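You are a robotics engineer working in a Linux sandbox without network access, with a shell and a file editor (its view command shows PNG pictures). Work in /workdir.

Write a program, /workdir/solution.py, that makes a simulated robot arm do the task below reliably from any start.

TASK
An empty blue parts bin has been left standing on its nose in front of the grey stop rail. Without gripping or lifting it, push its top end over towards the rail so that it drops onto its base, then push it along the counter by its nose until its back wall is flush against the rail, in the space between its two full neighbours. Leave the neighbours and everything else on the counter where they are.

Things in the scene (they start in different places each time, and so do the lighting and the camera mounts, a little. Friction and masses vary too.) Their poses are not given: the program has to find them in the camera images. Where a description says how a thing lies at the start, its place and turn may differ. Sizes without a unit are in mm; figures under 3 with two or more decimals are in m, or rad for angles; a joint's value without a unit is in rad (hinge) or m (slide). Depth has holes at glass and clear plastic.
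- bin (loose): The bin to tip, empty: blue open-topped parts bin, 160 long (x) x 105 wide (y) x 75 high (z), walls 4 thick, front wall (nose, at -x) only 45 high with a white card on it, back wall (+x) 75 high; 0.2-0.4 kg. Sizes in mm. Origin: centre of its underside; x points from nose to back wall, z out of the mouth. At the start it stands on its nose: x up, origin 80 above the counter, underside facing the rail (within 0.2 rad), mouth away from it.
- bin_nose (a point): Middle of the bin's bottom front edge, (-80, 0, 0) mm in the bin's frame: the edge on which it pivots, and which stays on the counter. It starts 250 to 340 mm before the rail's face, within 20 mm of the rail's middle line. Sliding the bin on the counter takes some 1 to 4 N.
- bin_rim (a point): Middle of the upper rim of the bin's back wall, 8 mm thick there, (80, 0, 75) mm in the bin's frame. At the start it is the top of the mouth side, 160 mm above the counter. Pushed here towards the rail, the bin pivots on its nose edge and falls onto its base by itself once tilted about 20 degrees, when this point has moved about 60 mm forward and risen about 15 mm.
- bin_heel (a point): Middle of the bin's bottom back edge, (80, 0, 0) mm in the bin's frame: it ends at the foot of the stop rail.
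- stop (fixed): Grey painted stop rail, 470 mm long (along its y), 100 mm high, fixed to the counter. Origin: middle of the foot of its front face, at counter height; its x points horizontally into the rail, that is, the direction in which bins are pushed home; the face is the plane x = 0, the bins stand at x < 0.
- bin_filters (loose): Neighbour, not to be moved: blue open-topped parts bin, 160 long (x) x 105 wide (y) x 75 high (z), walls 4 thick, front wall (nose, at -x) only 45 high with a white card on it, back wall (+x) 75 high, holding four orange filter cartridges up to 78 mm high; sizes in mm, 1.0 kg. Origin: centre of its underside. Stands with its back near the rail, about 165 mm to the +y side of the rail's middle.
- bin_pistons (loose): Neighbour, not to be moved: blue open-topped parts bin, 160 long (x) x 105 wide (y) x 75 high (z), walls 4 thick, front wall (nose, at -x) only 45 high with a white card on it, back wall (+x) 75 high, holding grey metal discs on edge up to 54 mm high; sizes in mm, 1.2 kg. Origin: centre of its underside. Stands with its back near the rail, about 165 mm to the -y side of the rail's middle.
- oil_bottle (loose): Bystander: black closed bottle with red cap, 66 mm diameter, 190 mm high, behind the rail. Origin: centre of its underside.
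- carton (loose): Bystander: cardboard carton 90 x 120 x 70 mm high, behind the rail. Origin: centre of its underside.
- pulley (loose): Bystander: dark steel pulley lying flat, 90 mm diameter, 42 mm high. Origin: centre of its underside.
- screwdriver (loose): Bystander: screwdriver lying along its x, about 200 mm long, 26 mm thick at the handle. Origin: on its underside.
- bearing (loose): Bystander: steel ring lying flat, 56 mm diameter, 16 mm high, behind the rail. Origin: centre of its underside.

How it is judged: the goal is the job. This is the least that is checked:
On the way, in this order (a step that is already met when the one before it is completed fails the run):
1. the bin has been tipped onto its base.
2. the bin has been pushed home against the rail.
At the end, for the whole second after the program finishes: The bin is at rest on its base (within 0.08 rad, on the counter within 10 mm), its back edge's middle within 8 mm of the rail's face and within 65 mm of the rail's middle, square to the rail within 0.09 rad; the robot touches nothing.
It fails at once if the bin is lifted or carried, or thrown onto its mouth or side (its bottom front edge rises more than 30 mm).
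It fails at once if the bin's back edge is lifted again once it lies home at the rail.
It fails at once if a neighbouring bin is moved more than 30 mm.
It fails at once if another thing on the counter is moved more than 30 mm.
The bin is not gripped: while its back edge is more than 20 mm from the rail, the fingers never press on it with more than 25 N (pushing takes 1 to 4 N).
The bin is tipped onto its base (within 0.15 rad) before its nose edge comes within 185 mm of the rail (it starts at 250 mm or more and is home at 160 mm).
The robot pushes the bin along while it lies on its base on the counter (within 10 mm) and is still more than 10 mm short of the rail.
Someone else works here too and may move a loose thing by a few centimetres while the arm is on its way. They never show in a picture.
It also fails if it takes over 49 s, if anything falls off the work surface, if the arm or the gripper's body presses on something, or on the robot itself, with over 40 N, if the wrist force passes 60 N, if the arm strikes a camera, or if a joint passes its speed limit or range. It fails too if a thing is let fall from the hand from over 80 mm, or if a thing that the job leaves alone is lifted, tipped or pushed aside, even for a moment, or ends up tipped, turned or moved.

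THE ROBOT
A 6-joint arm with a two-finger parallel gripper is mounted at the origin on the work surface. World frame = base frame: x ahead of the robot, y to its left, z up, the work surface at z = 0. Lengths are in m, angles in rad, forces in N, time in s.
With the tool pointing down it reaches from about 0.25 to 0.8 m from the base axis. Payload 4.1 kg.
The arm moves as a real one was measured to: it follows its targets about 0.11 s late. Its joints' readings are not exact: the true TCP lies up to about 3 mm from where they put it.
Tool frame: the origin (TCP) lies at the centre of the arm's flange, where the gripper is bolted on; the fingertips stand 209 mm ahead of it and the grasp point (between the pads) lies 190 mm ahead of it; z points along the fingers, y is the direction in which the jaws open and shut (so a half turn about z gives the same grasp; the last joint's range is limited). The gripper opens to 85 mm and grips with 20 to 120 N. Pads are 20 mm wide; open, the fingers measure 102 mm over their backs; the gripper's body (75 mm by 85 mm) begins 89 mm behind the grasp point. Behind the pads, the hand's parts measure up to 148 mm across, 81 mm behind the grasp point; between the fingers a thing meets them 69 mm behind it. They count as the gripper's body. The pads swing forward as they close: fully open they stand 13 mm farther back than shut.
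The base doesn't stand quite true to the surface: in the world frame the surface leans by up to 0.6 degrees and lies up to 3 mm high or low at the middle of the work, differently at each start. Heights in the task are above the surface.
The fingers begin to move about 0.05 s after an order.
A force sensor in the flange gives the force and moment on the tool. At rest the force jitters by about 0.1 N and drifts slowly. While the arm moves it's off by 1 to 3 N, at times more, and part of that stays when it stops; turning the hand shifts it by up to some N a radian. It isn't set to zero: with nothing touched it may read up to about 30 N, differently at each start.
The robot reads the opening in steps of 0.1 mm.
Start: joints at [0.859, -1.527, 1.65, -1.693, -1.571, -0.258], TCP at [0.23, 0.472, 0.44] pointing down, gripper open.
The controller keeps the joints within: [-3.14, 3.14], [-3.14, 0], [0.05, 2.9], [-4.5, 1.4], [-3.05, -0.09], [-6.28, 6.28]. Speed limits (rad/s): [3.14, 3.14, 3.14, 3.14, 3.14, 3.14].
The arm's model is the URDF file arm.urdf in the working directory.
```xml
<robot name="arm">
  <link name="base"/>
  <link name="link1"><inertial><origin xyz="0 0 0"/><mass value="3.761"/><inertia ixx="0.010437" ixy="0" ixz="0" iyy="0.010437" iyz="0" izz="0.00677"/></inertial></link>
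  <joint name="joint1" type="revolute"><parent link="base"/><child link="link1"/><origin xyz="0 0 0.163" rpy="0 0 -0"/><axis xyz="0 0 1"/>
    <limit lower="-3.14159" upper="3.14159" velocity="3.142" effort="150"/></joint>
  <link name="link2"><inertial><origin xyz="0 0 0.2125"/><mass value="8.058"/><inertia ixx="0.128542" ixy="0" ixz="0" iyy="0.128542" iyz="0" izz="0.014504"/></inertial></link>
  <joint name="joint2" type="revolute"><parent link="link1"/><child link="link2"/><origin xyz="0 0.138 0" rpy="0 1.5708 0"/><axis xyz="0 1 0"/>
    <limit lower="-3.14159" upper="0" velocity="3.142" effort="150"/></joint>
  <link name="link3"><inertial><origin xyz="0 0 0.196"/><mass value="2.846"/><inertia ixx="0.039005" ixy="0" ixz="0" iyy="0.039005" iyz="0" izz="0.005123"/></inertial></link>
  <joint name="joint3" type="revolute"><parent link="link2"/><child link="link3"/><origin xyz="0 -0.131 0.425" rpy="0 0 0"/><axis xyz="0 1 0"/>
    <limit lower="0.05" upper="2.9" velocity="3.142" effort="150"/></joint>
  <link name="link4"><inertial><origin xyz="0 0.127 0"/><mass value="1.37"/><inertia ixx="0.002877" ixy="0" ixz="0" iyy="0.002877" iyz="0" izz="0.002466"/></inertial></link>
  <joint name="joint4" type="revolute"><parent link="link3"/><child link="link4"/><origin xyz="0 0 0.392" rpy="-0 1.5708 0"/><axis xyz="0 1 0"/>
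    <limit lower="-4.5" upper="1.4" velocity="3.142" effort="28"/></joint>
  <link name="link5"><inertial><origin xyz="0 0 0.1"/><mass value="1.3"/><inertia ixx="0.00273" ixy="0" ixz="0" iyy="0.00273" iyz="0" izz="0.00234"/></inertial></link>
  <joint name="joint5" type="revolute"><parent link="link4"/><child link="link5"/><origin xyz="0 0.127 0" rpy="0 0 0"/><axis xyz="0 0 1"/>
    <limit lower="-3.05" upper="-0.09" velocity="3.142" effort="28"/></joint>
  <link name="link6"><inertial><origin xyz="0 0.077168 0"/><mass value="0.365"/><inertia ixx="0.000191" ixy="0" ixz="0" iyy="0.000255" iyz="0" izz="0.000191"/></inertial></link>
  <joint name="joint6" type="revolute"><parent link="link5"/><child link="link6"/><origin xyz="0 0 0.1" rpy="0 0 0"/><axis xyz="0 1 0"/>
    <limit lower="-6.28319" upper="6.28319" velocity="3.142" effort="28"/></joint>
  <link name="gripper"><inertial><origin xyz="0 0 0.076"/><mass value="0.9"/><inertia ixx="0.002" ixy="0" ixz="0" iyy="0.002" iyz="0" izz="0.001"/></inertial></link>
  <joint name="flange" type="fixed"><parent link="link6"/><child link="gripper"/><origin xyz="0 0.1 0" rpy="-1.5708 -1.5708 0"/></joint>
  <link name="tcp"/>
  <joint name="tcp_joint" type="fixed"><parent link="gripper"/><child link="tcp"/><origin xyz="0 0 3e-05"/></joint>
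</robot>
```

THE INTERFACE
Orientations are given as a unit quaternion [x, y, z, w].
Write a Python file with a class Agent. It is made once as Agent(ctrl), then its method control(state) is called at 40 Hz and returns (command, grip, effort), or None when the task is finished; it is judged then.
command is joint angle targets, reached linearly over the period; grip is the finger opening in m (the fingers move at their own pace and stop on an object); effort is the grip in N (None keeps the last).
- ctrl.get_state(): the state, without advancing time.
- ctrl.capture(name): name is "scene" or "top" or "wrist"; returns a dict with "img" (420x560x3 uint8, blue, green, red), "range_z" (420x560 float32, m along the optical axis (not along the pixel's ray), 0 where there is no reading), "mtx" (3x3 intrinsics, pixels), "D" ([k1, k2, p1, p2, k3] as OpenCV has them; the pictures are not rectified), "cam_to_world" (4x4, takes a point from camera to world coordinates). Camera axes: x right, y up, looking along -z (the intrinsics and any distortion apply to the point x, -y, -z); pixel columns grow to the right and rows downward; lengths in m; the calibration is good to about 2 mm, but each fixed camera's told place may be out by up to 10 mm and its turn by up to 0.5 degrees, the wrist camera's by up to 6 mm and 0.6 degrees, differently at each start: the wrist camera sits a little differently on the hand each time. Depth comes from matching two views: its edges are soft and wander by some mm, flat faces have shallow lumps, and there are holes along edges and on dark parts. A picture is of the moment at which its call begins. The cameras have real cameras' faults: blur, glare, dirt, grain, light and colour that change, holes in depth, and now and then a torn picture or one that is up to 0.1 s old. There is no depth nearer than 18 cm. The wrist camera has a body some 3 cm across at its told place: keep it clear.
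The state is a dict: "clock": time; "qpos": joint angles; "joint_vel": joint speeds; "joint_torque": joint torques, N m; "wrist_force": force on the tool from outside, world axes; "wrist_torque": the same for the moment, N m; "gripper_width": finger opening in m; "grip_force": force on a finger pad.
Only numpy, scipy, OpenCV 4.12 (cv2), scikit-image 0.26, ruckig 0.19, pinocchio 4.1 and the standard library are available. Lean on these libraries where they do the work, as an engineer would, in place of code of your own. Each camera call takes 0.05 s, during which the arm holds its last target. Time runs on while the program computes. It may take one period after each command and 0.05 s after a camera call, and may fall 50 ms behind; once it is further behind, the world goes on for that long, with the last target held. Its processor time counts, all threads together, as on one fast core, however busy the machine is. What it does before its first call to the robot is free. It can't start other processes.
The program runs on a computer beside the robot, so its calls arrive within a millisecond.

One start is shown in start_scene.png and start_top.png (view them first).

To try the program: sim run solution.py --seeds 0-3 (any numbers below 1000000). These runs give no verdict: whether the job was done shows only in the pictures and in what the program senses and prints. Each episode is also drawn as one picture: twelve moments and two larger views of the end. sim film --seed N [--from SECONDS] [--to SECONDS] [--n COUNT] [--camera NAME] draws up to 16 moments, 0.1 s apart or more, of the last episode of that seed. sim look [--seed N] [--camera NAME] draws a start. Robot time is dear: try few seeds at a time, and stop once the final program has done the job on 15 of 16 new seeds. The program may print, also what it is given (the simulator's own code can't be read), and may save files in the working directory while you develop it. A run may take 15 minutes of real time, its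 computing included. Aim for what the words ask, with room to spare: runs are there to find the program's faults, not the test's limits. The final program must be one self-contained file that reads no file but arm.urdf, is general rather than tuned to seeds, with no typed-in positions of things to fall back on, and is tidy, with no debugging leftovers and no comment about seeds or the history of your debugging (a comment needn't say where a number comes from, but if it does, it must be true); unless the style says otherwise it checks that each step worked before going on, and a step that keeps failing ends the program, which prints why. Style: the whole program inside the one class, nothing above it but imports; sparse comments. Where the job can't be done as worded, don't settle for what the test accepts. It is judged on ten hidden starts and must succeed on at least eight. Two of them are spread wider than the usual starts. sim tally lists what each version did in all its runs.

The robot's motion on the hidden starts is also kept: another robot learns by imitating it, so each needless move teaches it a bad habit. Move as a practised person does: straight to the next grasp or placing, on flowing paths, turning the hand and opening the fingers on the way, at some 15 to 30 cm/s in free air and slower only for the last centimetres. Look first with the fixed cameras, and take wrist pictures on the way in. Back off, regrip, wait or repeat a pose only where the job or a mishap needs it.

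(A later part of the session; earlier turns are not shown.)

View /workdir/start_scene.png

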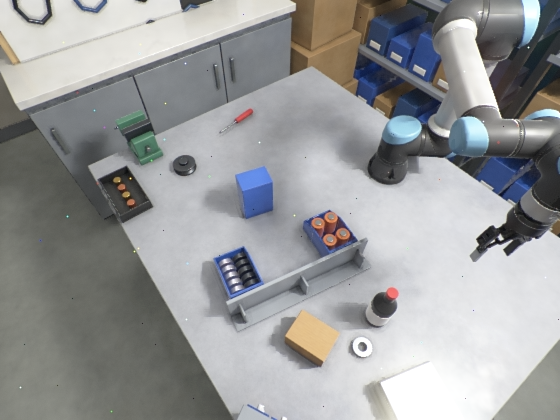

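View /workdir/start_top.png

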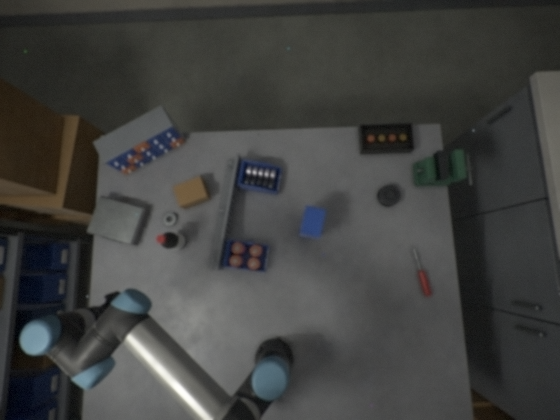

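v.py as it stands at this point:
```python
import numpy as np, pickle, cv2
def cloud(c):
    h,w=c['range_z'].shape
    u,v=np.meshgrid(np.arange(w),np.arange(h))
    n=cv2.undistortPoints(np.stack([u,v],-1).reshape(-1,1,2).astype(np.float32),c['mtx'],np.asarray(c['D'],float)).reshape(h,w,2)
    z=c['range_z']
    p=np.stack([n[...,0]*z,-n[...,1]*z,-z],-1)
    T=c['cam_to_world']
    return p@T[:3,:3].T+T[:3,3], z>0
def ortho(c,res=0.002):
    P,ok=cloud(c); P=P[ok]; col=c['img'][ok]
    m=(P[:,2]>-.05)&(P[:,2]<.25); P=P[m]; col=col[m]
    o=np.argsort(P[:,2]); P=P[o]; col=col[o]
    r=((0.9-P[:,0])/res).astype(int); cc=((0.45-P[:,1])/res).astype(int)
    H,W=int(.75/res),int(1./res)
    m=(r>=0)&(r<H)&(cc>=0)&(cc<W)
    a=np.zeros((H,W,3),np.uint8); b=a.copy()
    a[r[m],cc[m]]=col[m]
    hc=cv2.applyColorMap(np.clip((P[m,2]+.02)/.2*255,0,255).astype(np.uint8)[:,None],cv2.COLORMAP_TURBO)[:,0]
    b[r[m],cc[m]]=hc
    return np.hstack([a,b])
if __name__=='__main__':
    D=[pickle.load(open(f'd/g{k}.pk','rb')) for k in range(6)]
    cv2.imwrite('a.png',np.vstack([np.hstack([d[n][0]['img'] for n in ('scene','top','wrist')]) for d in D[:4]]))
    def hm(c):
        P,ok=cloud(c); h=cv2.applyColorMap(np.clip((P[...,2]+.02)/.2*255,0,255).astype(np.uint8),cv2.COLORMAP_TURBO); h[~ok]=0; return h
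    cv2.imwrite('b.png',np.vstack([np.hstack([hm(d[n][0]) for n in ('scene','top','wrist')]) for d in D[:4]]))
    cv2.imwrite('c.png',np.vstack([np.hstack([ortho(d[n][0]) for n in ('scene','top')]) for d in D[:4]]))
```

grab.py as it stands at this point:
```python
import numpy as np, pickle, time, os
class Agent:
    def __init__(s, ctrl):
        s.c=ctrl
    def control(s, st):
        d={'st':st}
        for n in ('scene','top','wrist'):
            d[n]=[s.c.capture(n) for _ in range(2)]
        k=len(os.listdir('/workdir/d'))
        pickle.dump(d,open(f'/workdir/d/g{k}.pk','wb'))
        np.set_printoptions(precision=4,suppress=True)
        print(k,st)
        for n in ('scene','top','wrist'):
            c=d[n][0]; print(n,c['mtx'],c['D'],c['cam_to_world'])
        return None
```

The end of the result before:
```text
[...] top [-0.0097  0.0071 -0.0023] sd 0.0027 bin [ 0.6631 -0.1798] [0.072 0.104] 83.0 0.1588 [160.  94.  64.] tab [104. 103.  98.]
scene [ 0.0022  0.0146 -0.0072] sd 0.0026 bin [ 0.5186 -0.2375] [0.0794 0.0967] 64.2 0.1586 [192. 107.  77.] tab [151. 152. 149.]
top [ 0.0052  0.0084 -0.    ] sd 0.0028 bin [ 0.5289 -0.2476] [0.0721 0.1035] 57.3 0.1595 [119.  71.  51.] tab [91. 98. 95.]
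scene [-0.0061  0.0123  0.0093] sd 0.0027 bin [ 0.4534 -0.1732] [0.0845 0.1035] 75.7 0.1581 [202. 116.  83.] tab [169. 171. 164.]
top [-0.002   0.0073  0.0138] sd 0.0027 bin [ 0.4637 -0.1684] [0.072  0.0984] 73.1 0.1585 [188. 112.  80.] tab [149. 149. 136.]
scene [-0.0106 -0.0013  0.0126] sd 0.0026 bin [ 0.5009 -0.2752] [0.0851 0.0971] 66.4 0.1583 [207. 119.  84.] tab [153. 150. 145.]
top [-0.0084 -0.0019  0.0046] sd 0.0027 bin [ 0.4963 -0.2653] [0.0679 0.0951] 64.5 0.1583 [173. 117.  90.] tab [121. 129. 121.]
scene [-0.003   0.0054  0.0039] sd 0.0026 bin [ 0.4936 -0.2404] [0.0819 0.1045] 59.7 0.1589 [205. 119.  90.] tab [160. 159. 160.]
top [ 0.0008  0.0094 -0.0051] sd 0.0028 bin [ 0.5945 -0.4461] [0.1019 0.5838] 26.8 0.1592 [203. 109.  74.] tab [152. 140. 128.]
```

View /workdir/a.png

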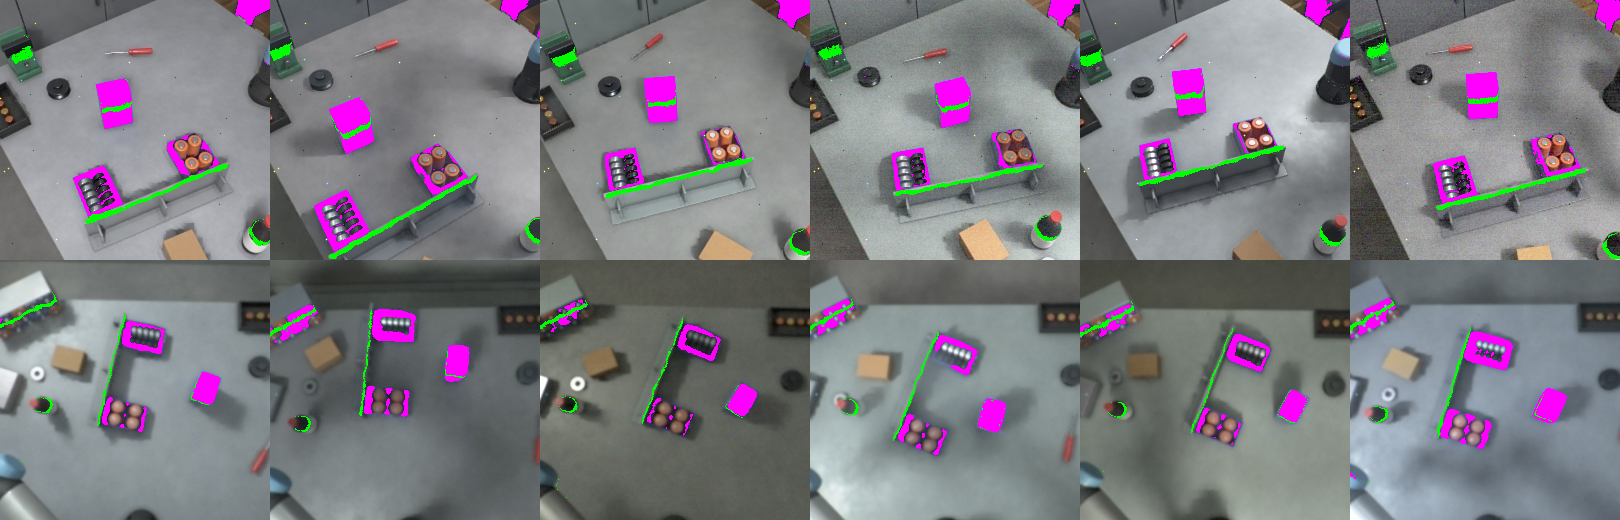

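```bash
cd /workdir; cat > solution.py <<'E'
import cv2
import numpy as np
import pinocchio as pin
from ruckig import InputParameter, Ruckig, Trajectory
from scipy.interpolate import BPoly
from types import SimpleNamespace


class Agent:
    DT = 0.025
    LENGTH, WIDTH, HEIGHT = 0.160, 0.105, 0.075
    RAIL_LENGTH, RAIL_HEIGHT = 0.470, 0.100
    OPENING, TIP, PAD = 0.062, 0.2025, 0.010
    TILT = 0.25
    RIM_Z, NOSE_Z = 0.138, 0.022

    class Failure(Exception):
        pass

    def __init__(self, ctrl):
        self.model = pin.buildModelFromUrdf("arm.urdf")
        self.data = self.model.createData()
        self.tcp = self.model.getFrameId("tcp")
        self.ctrl = ctrl
        self.rays = {}
        self.script = self.job()

    def control(self, state):
        self.state = state
        try:
            next(self.script)
        except StopIteration:
            return None
        except self.Failure as why:
            print("Stopped:", why)
            return None
        return self.q, self.OPENING, 20.0

    def job(self):
        self.q = np.array(self.state["qpos"])
        self.pose, self.speed = self.forward(self.q), 0.0
        views = [self.look(n) for n in ("scene", "top")]
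        rail = np.mean([self.find_rail(v) for v in views], 0)
        b = np.mean([self.find_standing(v, rail) for v in views], 0)
        print("rail", rail, "bin", b, self.local(rail, b[:2]), b[2] - rail[2])
        rim = -self.HEIGHT - self.PAD
        hover = self.at(b, rim - 0.05, 0.2)
        mid = (self.pose + hover) / 2
        mid[2:] = 0.25, *hover[3:]
        yield from self.travel([mid, self.at(b, rim - 0.05, 0.26), self.at(b, rim - 0.05, 0.26), hover], 0.28, 0.1)
        self.look("wrist")
        self.look("scene")
        yield from self.travel([self.at(b, rim - 0.05, self.RIM_Z), self.at(b, rim - 0.015, self.RIM_Z)], 0.12, 0.09)
        self.look("wrist")
        yield from self.travel([self.at(b, rim + 0.01, self.RIM_Z), self.at(b, rim + 0.04, self.RIM_Z + 0.017), self.at(b, rim + 0.085, self.RIM_Z + 0.017)], 0.09, 0)
        yield from self.travel([self.at(b, -0.045, 0.155), self.at(b, -0.045, 0.11)], 0.15, 0.1)
        self.look("wrist")
        v = self.look("scene")
        b = self.find_lying(v, b)
        print("lying", b, self.local(rail, b[:2]), b[2] - rail[2])
        yield from self.travel([self.at(b, -0.05, self.NOSE_Z), self.at(b, -0.045, self.NOSE_Z), self.at(b, -0.02, self.NOSE_Z)], 0.15, 0.06)
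        x, y = self.local(rail, b[:2])
        home = -self.LENGTH - self.PAD
        yield from self.travel([self.at(b, 0.02, self.NOSE_Z), self.at(rail, home - 0.05, self.NOSE_Z, y), self.at(rail, home - 0.025, self.NOSE_Z, y)], 0.1, 0.02)
        f0 = self.state["wrist_force"].copy()
        hit = yield from self.travel([self.at(rail, home + 0.025, self.NOSE_Z, y)], 0.02, 0, lambda: np.linalg.norm(self.state["wrist_force"] - f0) > 7)
        print("hit", hit, self.local(rail, self.forward(self.state["qpos"])[:2]))
        yield from self.travel([self.at(rail, home - 0.035, self.NOSE_Z, y), self.at(rail, home - 0.035, 0.11, y)], 0.15, 0)
        for _ in range(8):
            yield
        for n in ("wrist", "scene", "top"):
            self.look(n)

    @staticmethod
    def axes(yaw):
        return np.array([[np.cos(yaw), np.sin(yaw)], [-np.sin(yaw), np.cos(yaw)]])

    def local(self, frame, xy):
        return (xy - frame[:2]) @ self.axes(frame[2]).T

    def shifted(self, frame, x, y=0.0):
        return np.r_[frame[:2] + np.array([x, y]) @ self.axes(frame[2]), frame[2]]

    def at(self, frame, x, z, y=0.0):
        return np.r_[self.shifted(frame, x, y)[:2], z, frame[2], self.TILT]

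    def forward(self, q):
        pin.framesForwardKinematics(self.model, self.data, np.asarray(q))
        flange = self.data.oMf[self.tcp]
        R = flange.rotation
        return np.r_[flange.translation + self.TIP * R[:, 2], np.arctan2(R[0, 1], -R[1, 1]), np.arcsin(R[2, 0])]

    def inverse(self, pose):
        R = pin.rpy.rpyToMatrix(np.pi, -pose[4], pose[3])
        goal = pin.SE3(R, pose[:3] - self.TIP * R[:, 2])
        q = self.q.copy()
        for _ in range(30):
            J = pin.computeFrameJacobian(self.model, self.data, q, self.tcp)
            pin.framesForwardKinematics(self.model, self.data, q)
            error = pin.log6(self.data.oMf[self.tcp].actInv(goal)).vector
            if np.linalg.norm(error) < 1e-5:
                return q
            q += J.T @ np.linalg.solve(J @ J.T + 1e-5 * np.eye(6), error)
        raise self.Failure("the bin is out of reach")

    def travel(self, points, speed, end_speed, stop=None):
        curve = BPoly(np.array([self.pose, *points])[:, None], [0, 1])
        u = np.linspace(0, 1, 200)
        s = np.r_[0, np.cumsum(np.linalg.norm(np.diff(curve(u)[:, :3], axis=0), axis=1))]
        plan, timing = InputParameter(1), Trajectory(1)
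        plan.current_velocity, plan.target_position, plan.target_velocity = [self.speed], [s[-1]], [end_speed]
        plan.max_velocity, plan.max_acceleration, plan.max_jerk = [speed], [0.6], [6.0]
        Ruckig(1).calculate(plan, timing)
        for t in np.linspace(0, timing.duration, max(1, round(timing.duration / self.DT)) + 1)[1:]:
            if stop and stop():
                self.speed = 0.0
                return True
            (done,), (self.speed,), _ = timing.at_time(t)
            self.pose = curve(np.interp(done, s, u))
            self.q = self.inverse(self.pose)
            yield
        return False

    def look(self, name):
        shot = self.ctrl.capture(name)
        depth, T = shot["range_z"], shot["cam_to_world"]
        if name not in self.rays:
            pixels = np.indices(depth.shape, np.float32)[::-1].reshape(2, -1).T
            n = cv2.undistortPoints(pixels[:, None].copy(), shot["mtx"], np.asarray(shot["D"], float))[:, 0]
            self.rays[name] = np.c_[n[:, 0], -n[:, 1], -np.ones(len(n))].astype(np.float32)
        p = (self.rays[name] * depth.reshape(-1, 1)) @ T[:3, :3].T.astype(np.float32) + T[:3, 3].astype(np.float32)
        keep = (depth.ravel() > 0) & (p[:, 0] > 0.15) & (np.hypot(p[:, 0], p[:, 1]) < 1.05) & (np.abs(p[:, 2] - 0.08) < 0.13)
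        p, colour = p[keep], shot["img"].reshape(-1, 3)[keep]
        some = p[::23]
        A, plane = np.c_[some[:, :2], np.ones(len(some))], np.zeros(3)
        for band in (0.035, 0.015, 0.008, 0.005):
            flat = np.abs(some[:, 2] - A @ plane) < band
            plane = np.linalg.lstsq(A[flat], some[flat, 2], rcond=None)[0]
        p[:, 2] -= p[:, :2] @ plane[:2] + plane[2]
        grey = np.median(colour[::23][flat], axis=0) + 1
        b, g, r = (colour / grey).T
        return SimpleNamespace(points=p, blue=(b > 1.5 * r + 0.03) & (b > 1.25 * g + 0.03))

    def find_rail(self, view):
        p, cell = view.points, 0.004
        def raster(chosen):
            grid = np.zeros((560, 280), np.uint8)
            grid[((p[chosen, 1] + 1.1) / cell).astype(int), (p[chosen, 0] / cell).astype(int)] = 1
            return grid
        crest = (np.abs(p[:, 2] - self.RAIL_HEIGHT) < 0.012) & ~view.blue
        grid = raster(crest) > cv2.dilate(raster(p[:, 2] > 0.125), np.ones((9, 9)))
        rho, theta = cv2.HoughLines(grid.astype(np.uint8), 3, 0.01, 40)[0, 0]
        rail = self.shifted(np.array([0, -1.1, theta]), rho * cell)
        xy = p[crest, :2]
        x, y = self.local(rail, xy).T
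        along = np.sort(y[np.abs(x) < 0.02])
        first = along[np.argmax(np.searchsorted(along, along + self.RAIL_LENGTH) - np.arange(len(along)))]
        xy = xy[(np.abs(x) < 0.02) & (np.abs(y - first - self.RAIL_LENGTH / 2) < self.RAIL_LENGTH / 2 + 0.02)]
        dx, dy, x0, y0 = cv2.fitLine(xy, cv2.DIST_L2, 0, 1e-4, 1e-4).ravel()
        rail = np.array([x0, y0, np.arctan2(dx, -dy)], float)
        ends = np.percentile(self.local(rail, xy)[:, 1], [0.5, 99.5])
        rail = self.shifted(rail, 0, ends.mean())
        x, y = self.local(rail, p[view.blue, :2]).T
        if np.median(x[(np.abs(x) < 0.17) & (np.abs(y) < 0.25)]) > 0:
            rail[2] -= np.copysign(np.pi, rail[2])
        print("  rail", rail, np.ptp(ends))
        return self.shifted(rail, -0.006)

    def box(self, xy, near):
        centre, size, angle = cv2.minAreaRect(xy)
        yaw = near[2] + (np.radians(angle) - near[2] + np.pi / 4) % (np.pi / 2) - np.pi / 4
        print("  box", centre, size, yaw)
        return np.r_[centre, yaw]

    def find_standing(self, view, rail):
        p = view.points[view.blue]
        x, y = self.local(rail, p[:, :2]).T
        top = (np.abs(x + 0.35) < 0.17) & (np.abs(y) < 0.17) & (np.abs(p[:, 2] - self.LENGTH) < 0.012)
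        return self.shifted(self.box(p[top, :2], rail), self.HEIGHT / 2)

    def find_lying(self, view, near):
        p = view.points[view.blue]
        x, y = self.local(near, p[:, :2]).T
        top = (np.abs(x - 0.08) < 0.11) & (np.abs(y) < 0.068) & (p[:, 2] < 0.09)
        return self.shifted(self.box(p[top, :2], near), -self.LENGTH / 2)
E
cat > mkdev.sh <<'E'
#!/bin/bash
sed 's/^class Agent:/class Base:/' solution.py > dev.py
cat >> dev.py <<'F'


import pickle, time, os
class Spy:
    def __init__(s, c): s.c=c; s.shots=[]
    def get_state(s): return s.c.get_state()
    def capture(s, n):
        st=s.c.get_state(); r=s.c.capture(n); s.shots.append((n,st,r)); return r
class Agent(Base):
    def __init__(s, ctrl):
        np.set_printoptions(precision=4,suppress=True,linewidth=150)
        s.spy=Spy(ctrl); s.log=[]; super().__init__(s.spy)
    def control(s, st):
        t=time.process_time()
        try: r=super().control(st)
        except Exception:
            import traceback; print(traceback.format_exc()); r=None
        s.log.append((st,s.q.copy(),s.pose.copy(),time.process_time()-t))
        if r is None:
            k='%05d'%(int(abs(s.log[0][0]['wrist_force'][0])*1e4)%100000); print('log',k)
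            pickle.dump((s.log,s.spy.shots),open(f'/workdir/d/r{k}.pk','wb'))
        return r
F
E
chmod +x mkdev.sh; ./mkdev.sh
cat > t.py <<'E'
import pickle, numpy as np
from dev import *
for k in range(6):
    d=pickle.load(open(f'd/g{k}.pk','rb'))
    class C:
        def get_state(s): return d['st']
        def capture(s,n): return d[n][0]
    a=Base(C()); st=dict(d['st']); qs=[]
    try:
      for i in range(220):
        r=a.control(st); st['qpos']=r[0]; qs.append(r[0])
    except Exception as e: print('EXC',i,repr(e))
    qs=np.array(qs); print(np.abs(np.diff(qs,axis=0)).max(0)*40, qs.min(0), a.forward(qs[-1])-a.pose)
E
python t.py
```

```text
  rail [0.62626556 0.13474261 1.37906992] 0.45325479966234794
  rail [0.62496586 0.12492812 1.37039638] 0.45190219080391353
  box (0.5505527853965759, -0.23824326694011688) (0.08263766020536423, 0.101877860724926) 1.216716676169793
  box (0.5486555695533752, -0.24150991439819336) (0.0723070502281189, 0.10185588151216507) 1.2255266793718844
rail [0.62444686 0.12395037 1.37473315] bin [ 0.56245126 -0.20464627  1.22112168] [-0.33437843 -0.00320589] -0.1536114722345019
[0.92201493 0.57743201 0.61493245 0.36638365 0.15380291 0.96320338] [-0.89917847 -1.99391311  1.35842941 -1.78351555 -1.57081369 -2.13446222] [-4.99448705e-10 -7.76597370e-10  3.25144578e-10  3.05578896e-10
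  2.10162387e-10]
  rail [0.70460133 0.16607425 1.4842248 ] 0.4543342798693276
  rail [0.67925492 0.1780413  1.48117387] 0.4265107619204384
  box (0.6756153106689453, -0.18921858072280884) (0.08492425829172134, 0.10200883448123932) 1.504962984648138
  box (0.6631321907043457, -0.17979875206947327) (0.07203032076358795, 0.10404127836227417) 1.448513690076437
rail [0.69140023 0.16608105 1.48269933] bin [ 0.67289432 -0.14718929  1.47673834] [-0.31368368 -0.00912835] -0.005960997259141898
[0.77610176 0.64572467 0.87253352 0.35066406 0.1482622  0.93295289] [-0.68024832 -1.82485968  0.93106059 -1.74128831 -1.57081534 -2.17162485] [-2.51558907e-07 -2.24528238e-08  6.13016596e-09  1.72667873e-08
  8.20452805e-08]
  rail [0.64410007 0.06788066 1.23232365] 0.4519089629742542
  rail [0.65165433 0.05728846 1.2260673 ] 0.4435487223310903
  box (0.5186325311660767, -0.2374786138534546) (0.07936865091323853, 0.0967482477426529) 1.1201615071620437
  box (0.5287138819694519, -0.24787560105323792) (0.07131952792406082, 0.10353439301252365) 1.001781999337204
rail [0.64586724 0.05693127 1.22919548] bin [ 0.54194206 -0.2100033   1.06097175] [-0.28632548  0.00849836] -0.1682237223286842
[0.972481   0.56798272 0.54103188 0.3804636  0.15579665 0.9494362 ] [-0.95900174 -2.05095853  1.49963201 -1.83850714 -1.57081896 -2.03244458] [-3.36854189e-09  1.12731394e-08 -1.26460284e-09 -1.87008919e-09
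  3.54308827e-09]
  rail [0.57723963 0.11700112 1.20016456] 0.4517447517737445
  rail [0.58939442 0.11248682 1.20173073] 0.44221628852059663
  box (0.4528137445449829, -0.17301377654075623) (0.084528349339962, 0.10224568843841553) 1.3206625166766757
  box (0.46396002173423767, -0.16845852136611938) (0.07201430946588516, 0.09792175889015198) 1.2751171357141406
rail [0.58114818 0.10914968 1.20094764] bin [ 0.46849169 -0.13463333  1.29788983] [-0.26802133  0.01691758] 0.09694218386905318
[1.01410969 0.5873861  0.5323817  0.40996732 0.1707064  1.09283779] [-0.9398668  -2.07035693  1.64219345 -1.79960119 -1.57081798 -2.25315771] [-1.46792672e-09  3.22539495e-10 -3.28364391e-10  8.90976182e-11
  9.42303457e-11]
  rail [0.61104927 0.03907168 1.22950196] 0.45753412733946397
  rail [0.60845431 0.03786001 1.22312677] 0.44048217386385524
  box (0.5014609694480896, -0.2740515470504761) (0.0825761929154396, 0.09713169932365417) 1.1589910616456716
  box (0.4963808059692383, -0.2651948034763336) (0.06806616485118866, 0.09506779164075851) 1.12620914652345
rail [0.60772554 0.03281837 1.22631437] bin [ 0.51448994 -0.2355134   1.1426001 ] [-0.28405393 -0.00286003] -0.08371426177923924
[1.00304029 0.57860048 0.57164592 0.3734331  0.15513378 1.01397538] [-1.00812277 -2.07591159  1.45174119 -1.79662776 -1.57082124 -2.16528538] [-8.27620218e-08  1.77177836e-08  7.32068009e-09  8.64085603e-09
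  3.52929111e-08]
  rail [0.60300962 0.12504434 1.29031014] 0.4513402254139266
  rail [0.59313083 0.12743347 1.28181922] 0.44206301637083334
  box (0.49356192350387573, -0.24044397473335266) (0.08185968548059464, 0.10452651232481003) 1.0422827539838837
  box (0.4885532855987549, -0.2353990375995636) (0.06774132698774338, 0.10142713040113449) 1.138117604495794
rail [0.59638484 0.12048054 1.28606468] bin [ 0.50837425 -0.20470769  1.09020018] [-0.33681737 -0.00687831] -0.19586450515118292
[1.0130812  0.58210219 0.52753194 0.38712739 0.15936502 1.00364672] [-0.99817342 -2.08653577  1.55867362 -1.83268814 -1.57081148 -2.10205789] [-5.16754488e-08  5.79505962e-08 -2.46118165e-09 -3.57140606e-09
  3.20428052e-08]
```

```bash
cd /workdir; sim run dev.py --seeds 0-2; ls pics
```

```text
seed 0: ran (12.22 s)
  peaks (forces smoothed over 0.04 s; joint_speed as a share of its limit): {'wrist_N': 14.63, 'joint_speed': 0.34}
  printed:
      rail [0.5772 0.117  1.2002] 0.4517447517737445
      rail [0.59   0.1126 1.2012] 0.440114387014819
      box (0.4528137445449829, -0.17301377654075623) (0.084528349339962, 0.10224568843841553) 1.3206625166766757
      box (0.465532124042511, -0.16810154914855957) (0.06653706729412079, 0.09920550137758255) 1.2739590601141195
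    rail [0.5814 0.1092 1.2007] bin [ 0.4693 -0.1345  1.2973] [-0.2677  0.0164] 0.0966269562268185
      box (0.4783446490764618, -0.05981660634279251) (0.19304849207401276, 0.11222909390926361) 1.3026707329843186
    lying [ 0.4572 -0.137   1.3027] [-0.2744  0.0268] 0.10198690081573947
    hit True [-0.1709  0.0266]
    log 83159
seed 1: ran (12.55 s, 0.05 s of it while the program computed)
  peaks (forces smoothed over 0.04 s; joint_speed as a share of its limit): {'wrist_N': 12.84, 'joint_speed': 0.3}
  printed:
      rail [0.7046 0.1661 1.4842] 0.4543342798693276
      rail [0.678  0.1782 1.4836] 0.4227175925809918
      box (0.6756153106689453, -0.18921858072280884) (0.08492425829172134, 0.10200883448123932) 1.504962984648138
      box (0.6614969968795776, -0.17711934447288513) (0.10659995675086975, 0.0675288587808609) 1.571048337011753
    rail [0.6908 0.1662 1.4839] bin [ 0.6698 -0.1457  1.538 ] [-0.3125 -0.0061] 0.05409730559389203
      box (0.6808933019638062, -0.07202215492725372) (0.18701274693012238, 0.1126643717288971) 1.4843758173154438
    lying [ 0.674  -0.1517  1.4844] [-0.3182 -0.0109] 0.0004674620793903017
    hit True [-0.1802 -0.011 ]
    log 23956
seed 2: ran (12.25 s, 0.1 s of it while the program computed)
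  peaks (forces smoothed over 0.04 s; joint_speed as a share of its limit): {'wrist_N': 13.85, 'joint_speed': 0.31}
  printed:
      rail [0.6441 0.0679 1.2323] 0.4519089629742542
      rail [0.6534 0.057  1.2246] 0.44928890507001823
      box (0.5186325311660767, -0.2374786138534546) (0.07936865091323853, 0.0967482477426529) 1.1201615071620437
      box (0.5271324515342712, -0.2465425580739975) (0.07143618911504745, 0.10195028781890869) 1.0152173141415175
    rail [0.6467 0.0568 1.2285] bin [ 0.5409 -0.2092  1.0677] [-0.2861  0.0104] -0.1607770405162796
      box (0.5808390378952026, -0.12988317012786865) (0.18241819739341736, 0.10973671823740005) 1.0590233845961219
    lying [ 0.5417 -0.1996  1.059 ] [-0.2768  0.0129] -0.16944306657193842
    hit True [-0.1776  0.0127]
    log 06214
seed 0 drawn, picture: /workdir/pics/film_9_0.png
seed 1 drawn, picture: /workdir/pics/film_9_1.png
seed 2 drawn, picture: /workdir/pics/film_9_2.png
3 run
film_9_0.png
film_9_1.png
film_9_2.png
```

View /workdir/pics/film_9_2.png

```bash
cd /workdir; cat > w.py <<'E'
import pickle,sys,cv2,numpy as np
from v import cloud
rows=[]
for k in sys.argv[1:]:
    log,shots=pickle.load(open(f'd/r{k}.pk','rb'))
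    W=[c for n,s,c in shots if n=='wrist']
    def hm(c):
        P,ok=cloud(c); h=cv2.applyColorMap(np.clip((P[...,2]+.02)/.2*255,0,255).astype(np.uint8),cv2.COLORMAP_TURBO); h[~ok]=0; return h
    rows+=[np.hstack([c['img'] for c in W]),np.hstack([hm(c) for c in W])]
cv2.imwrite('a.png',np.vstack(rows))
E
python w.py 83159 06214; python -c "import matplotlib"
```

View /workdir/a.png

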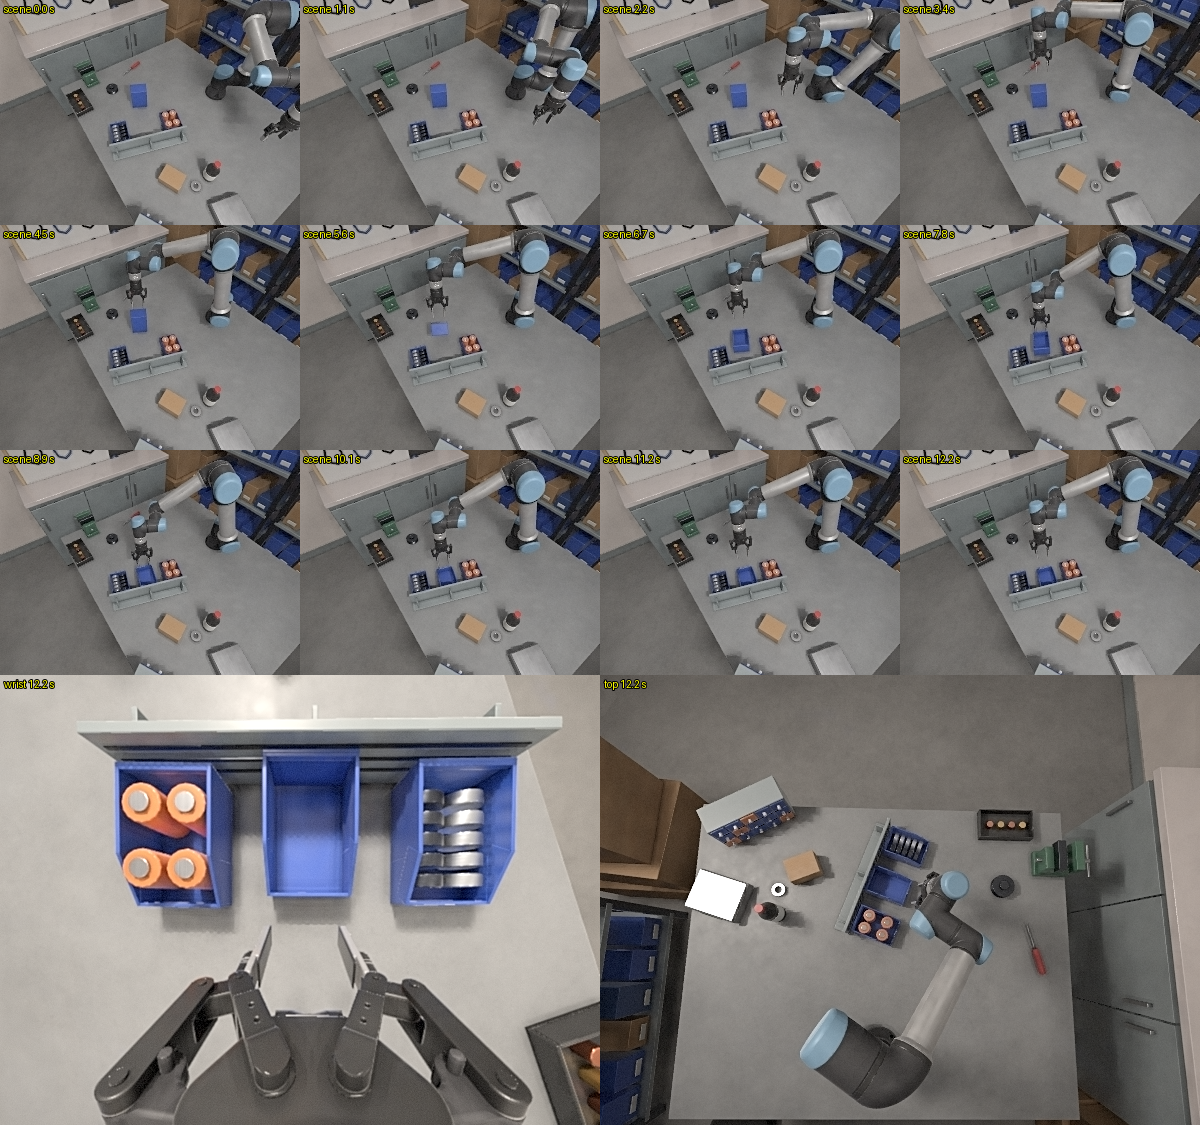

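```text
Traceback (most recent call last):
  File "<string>", line 1, in <module>
    import matplotlib
ModuleNotFoundError: No module named 'matplotlib'
```

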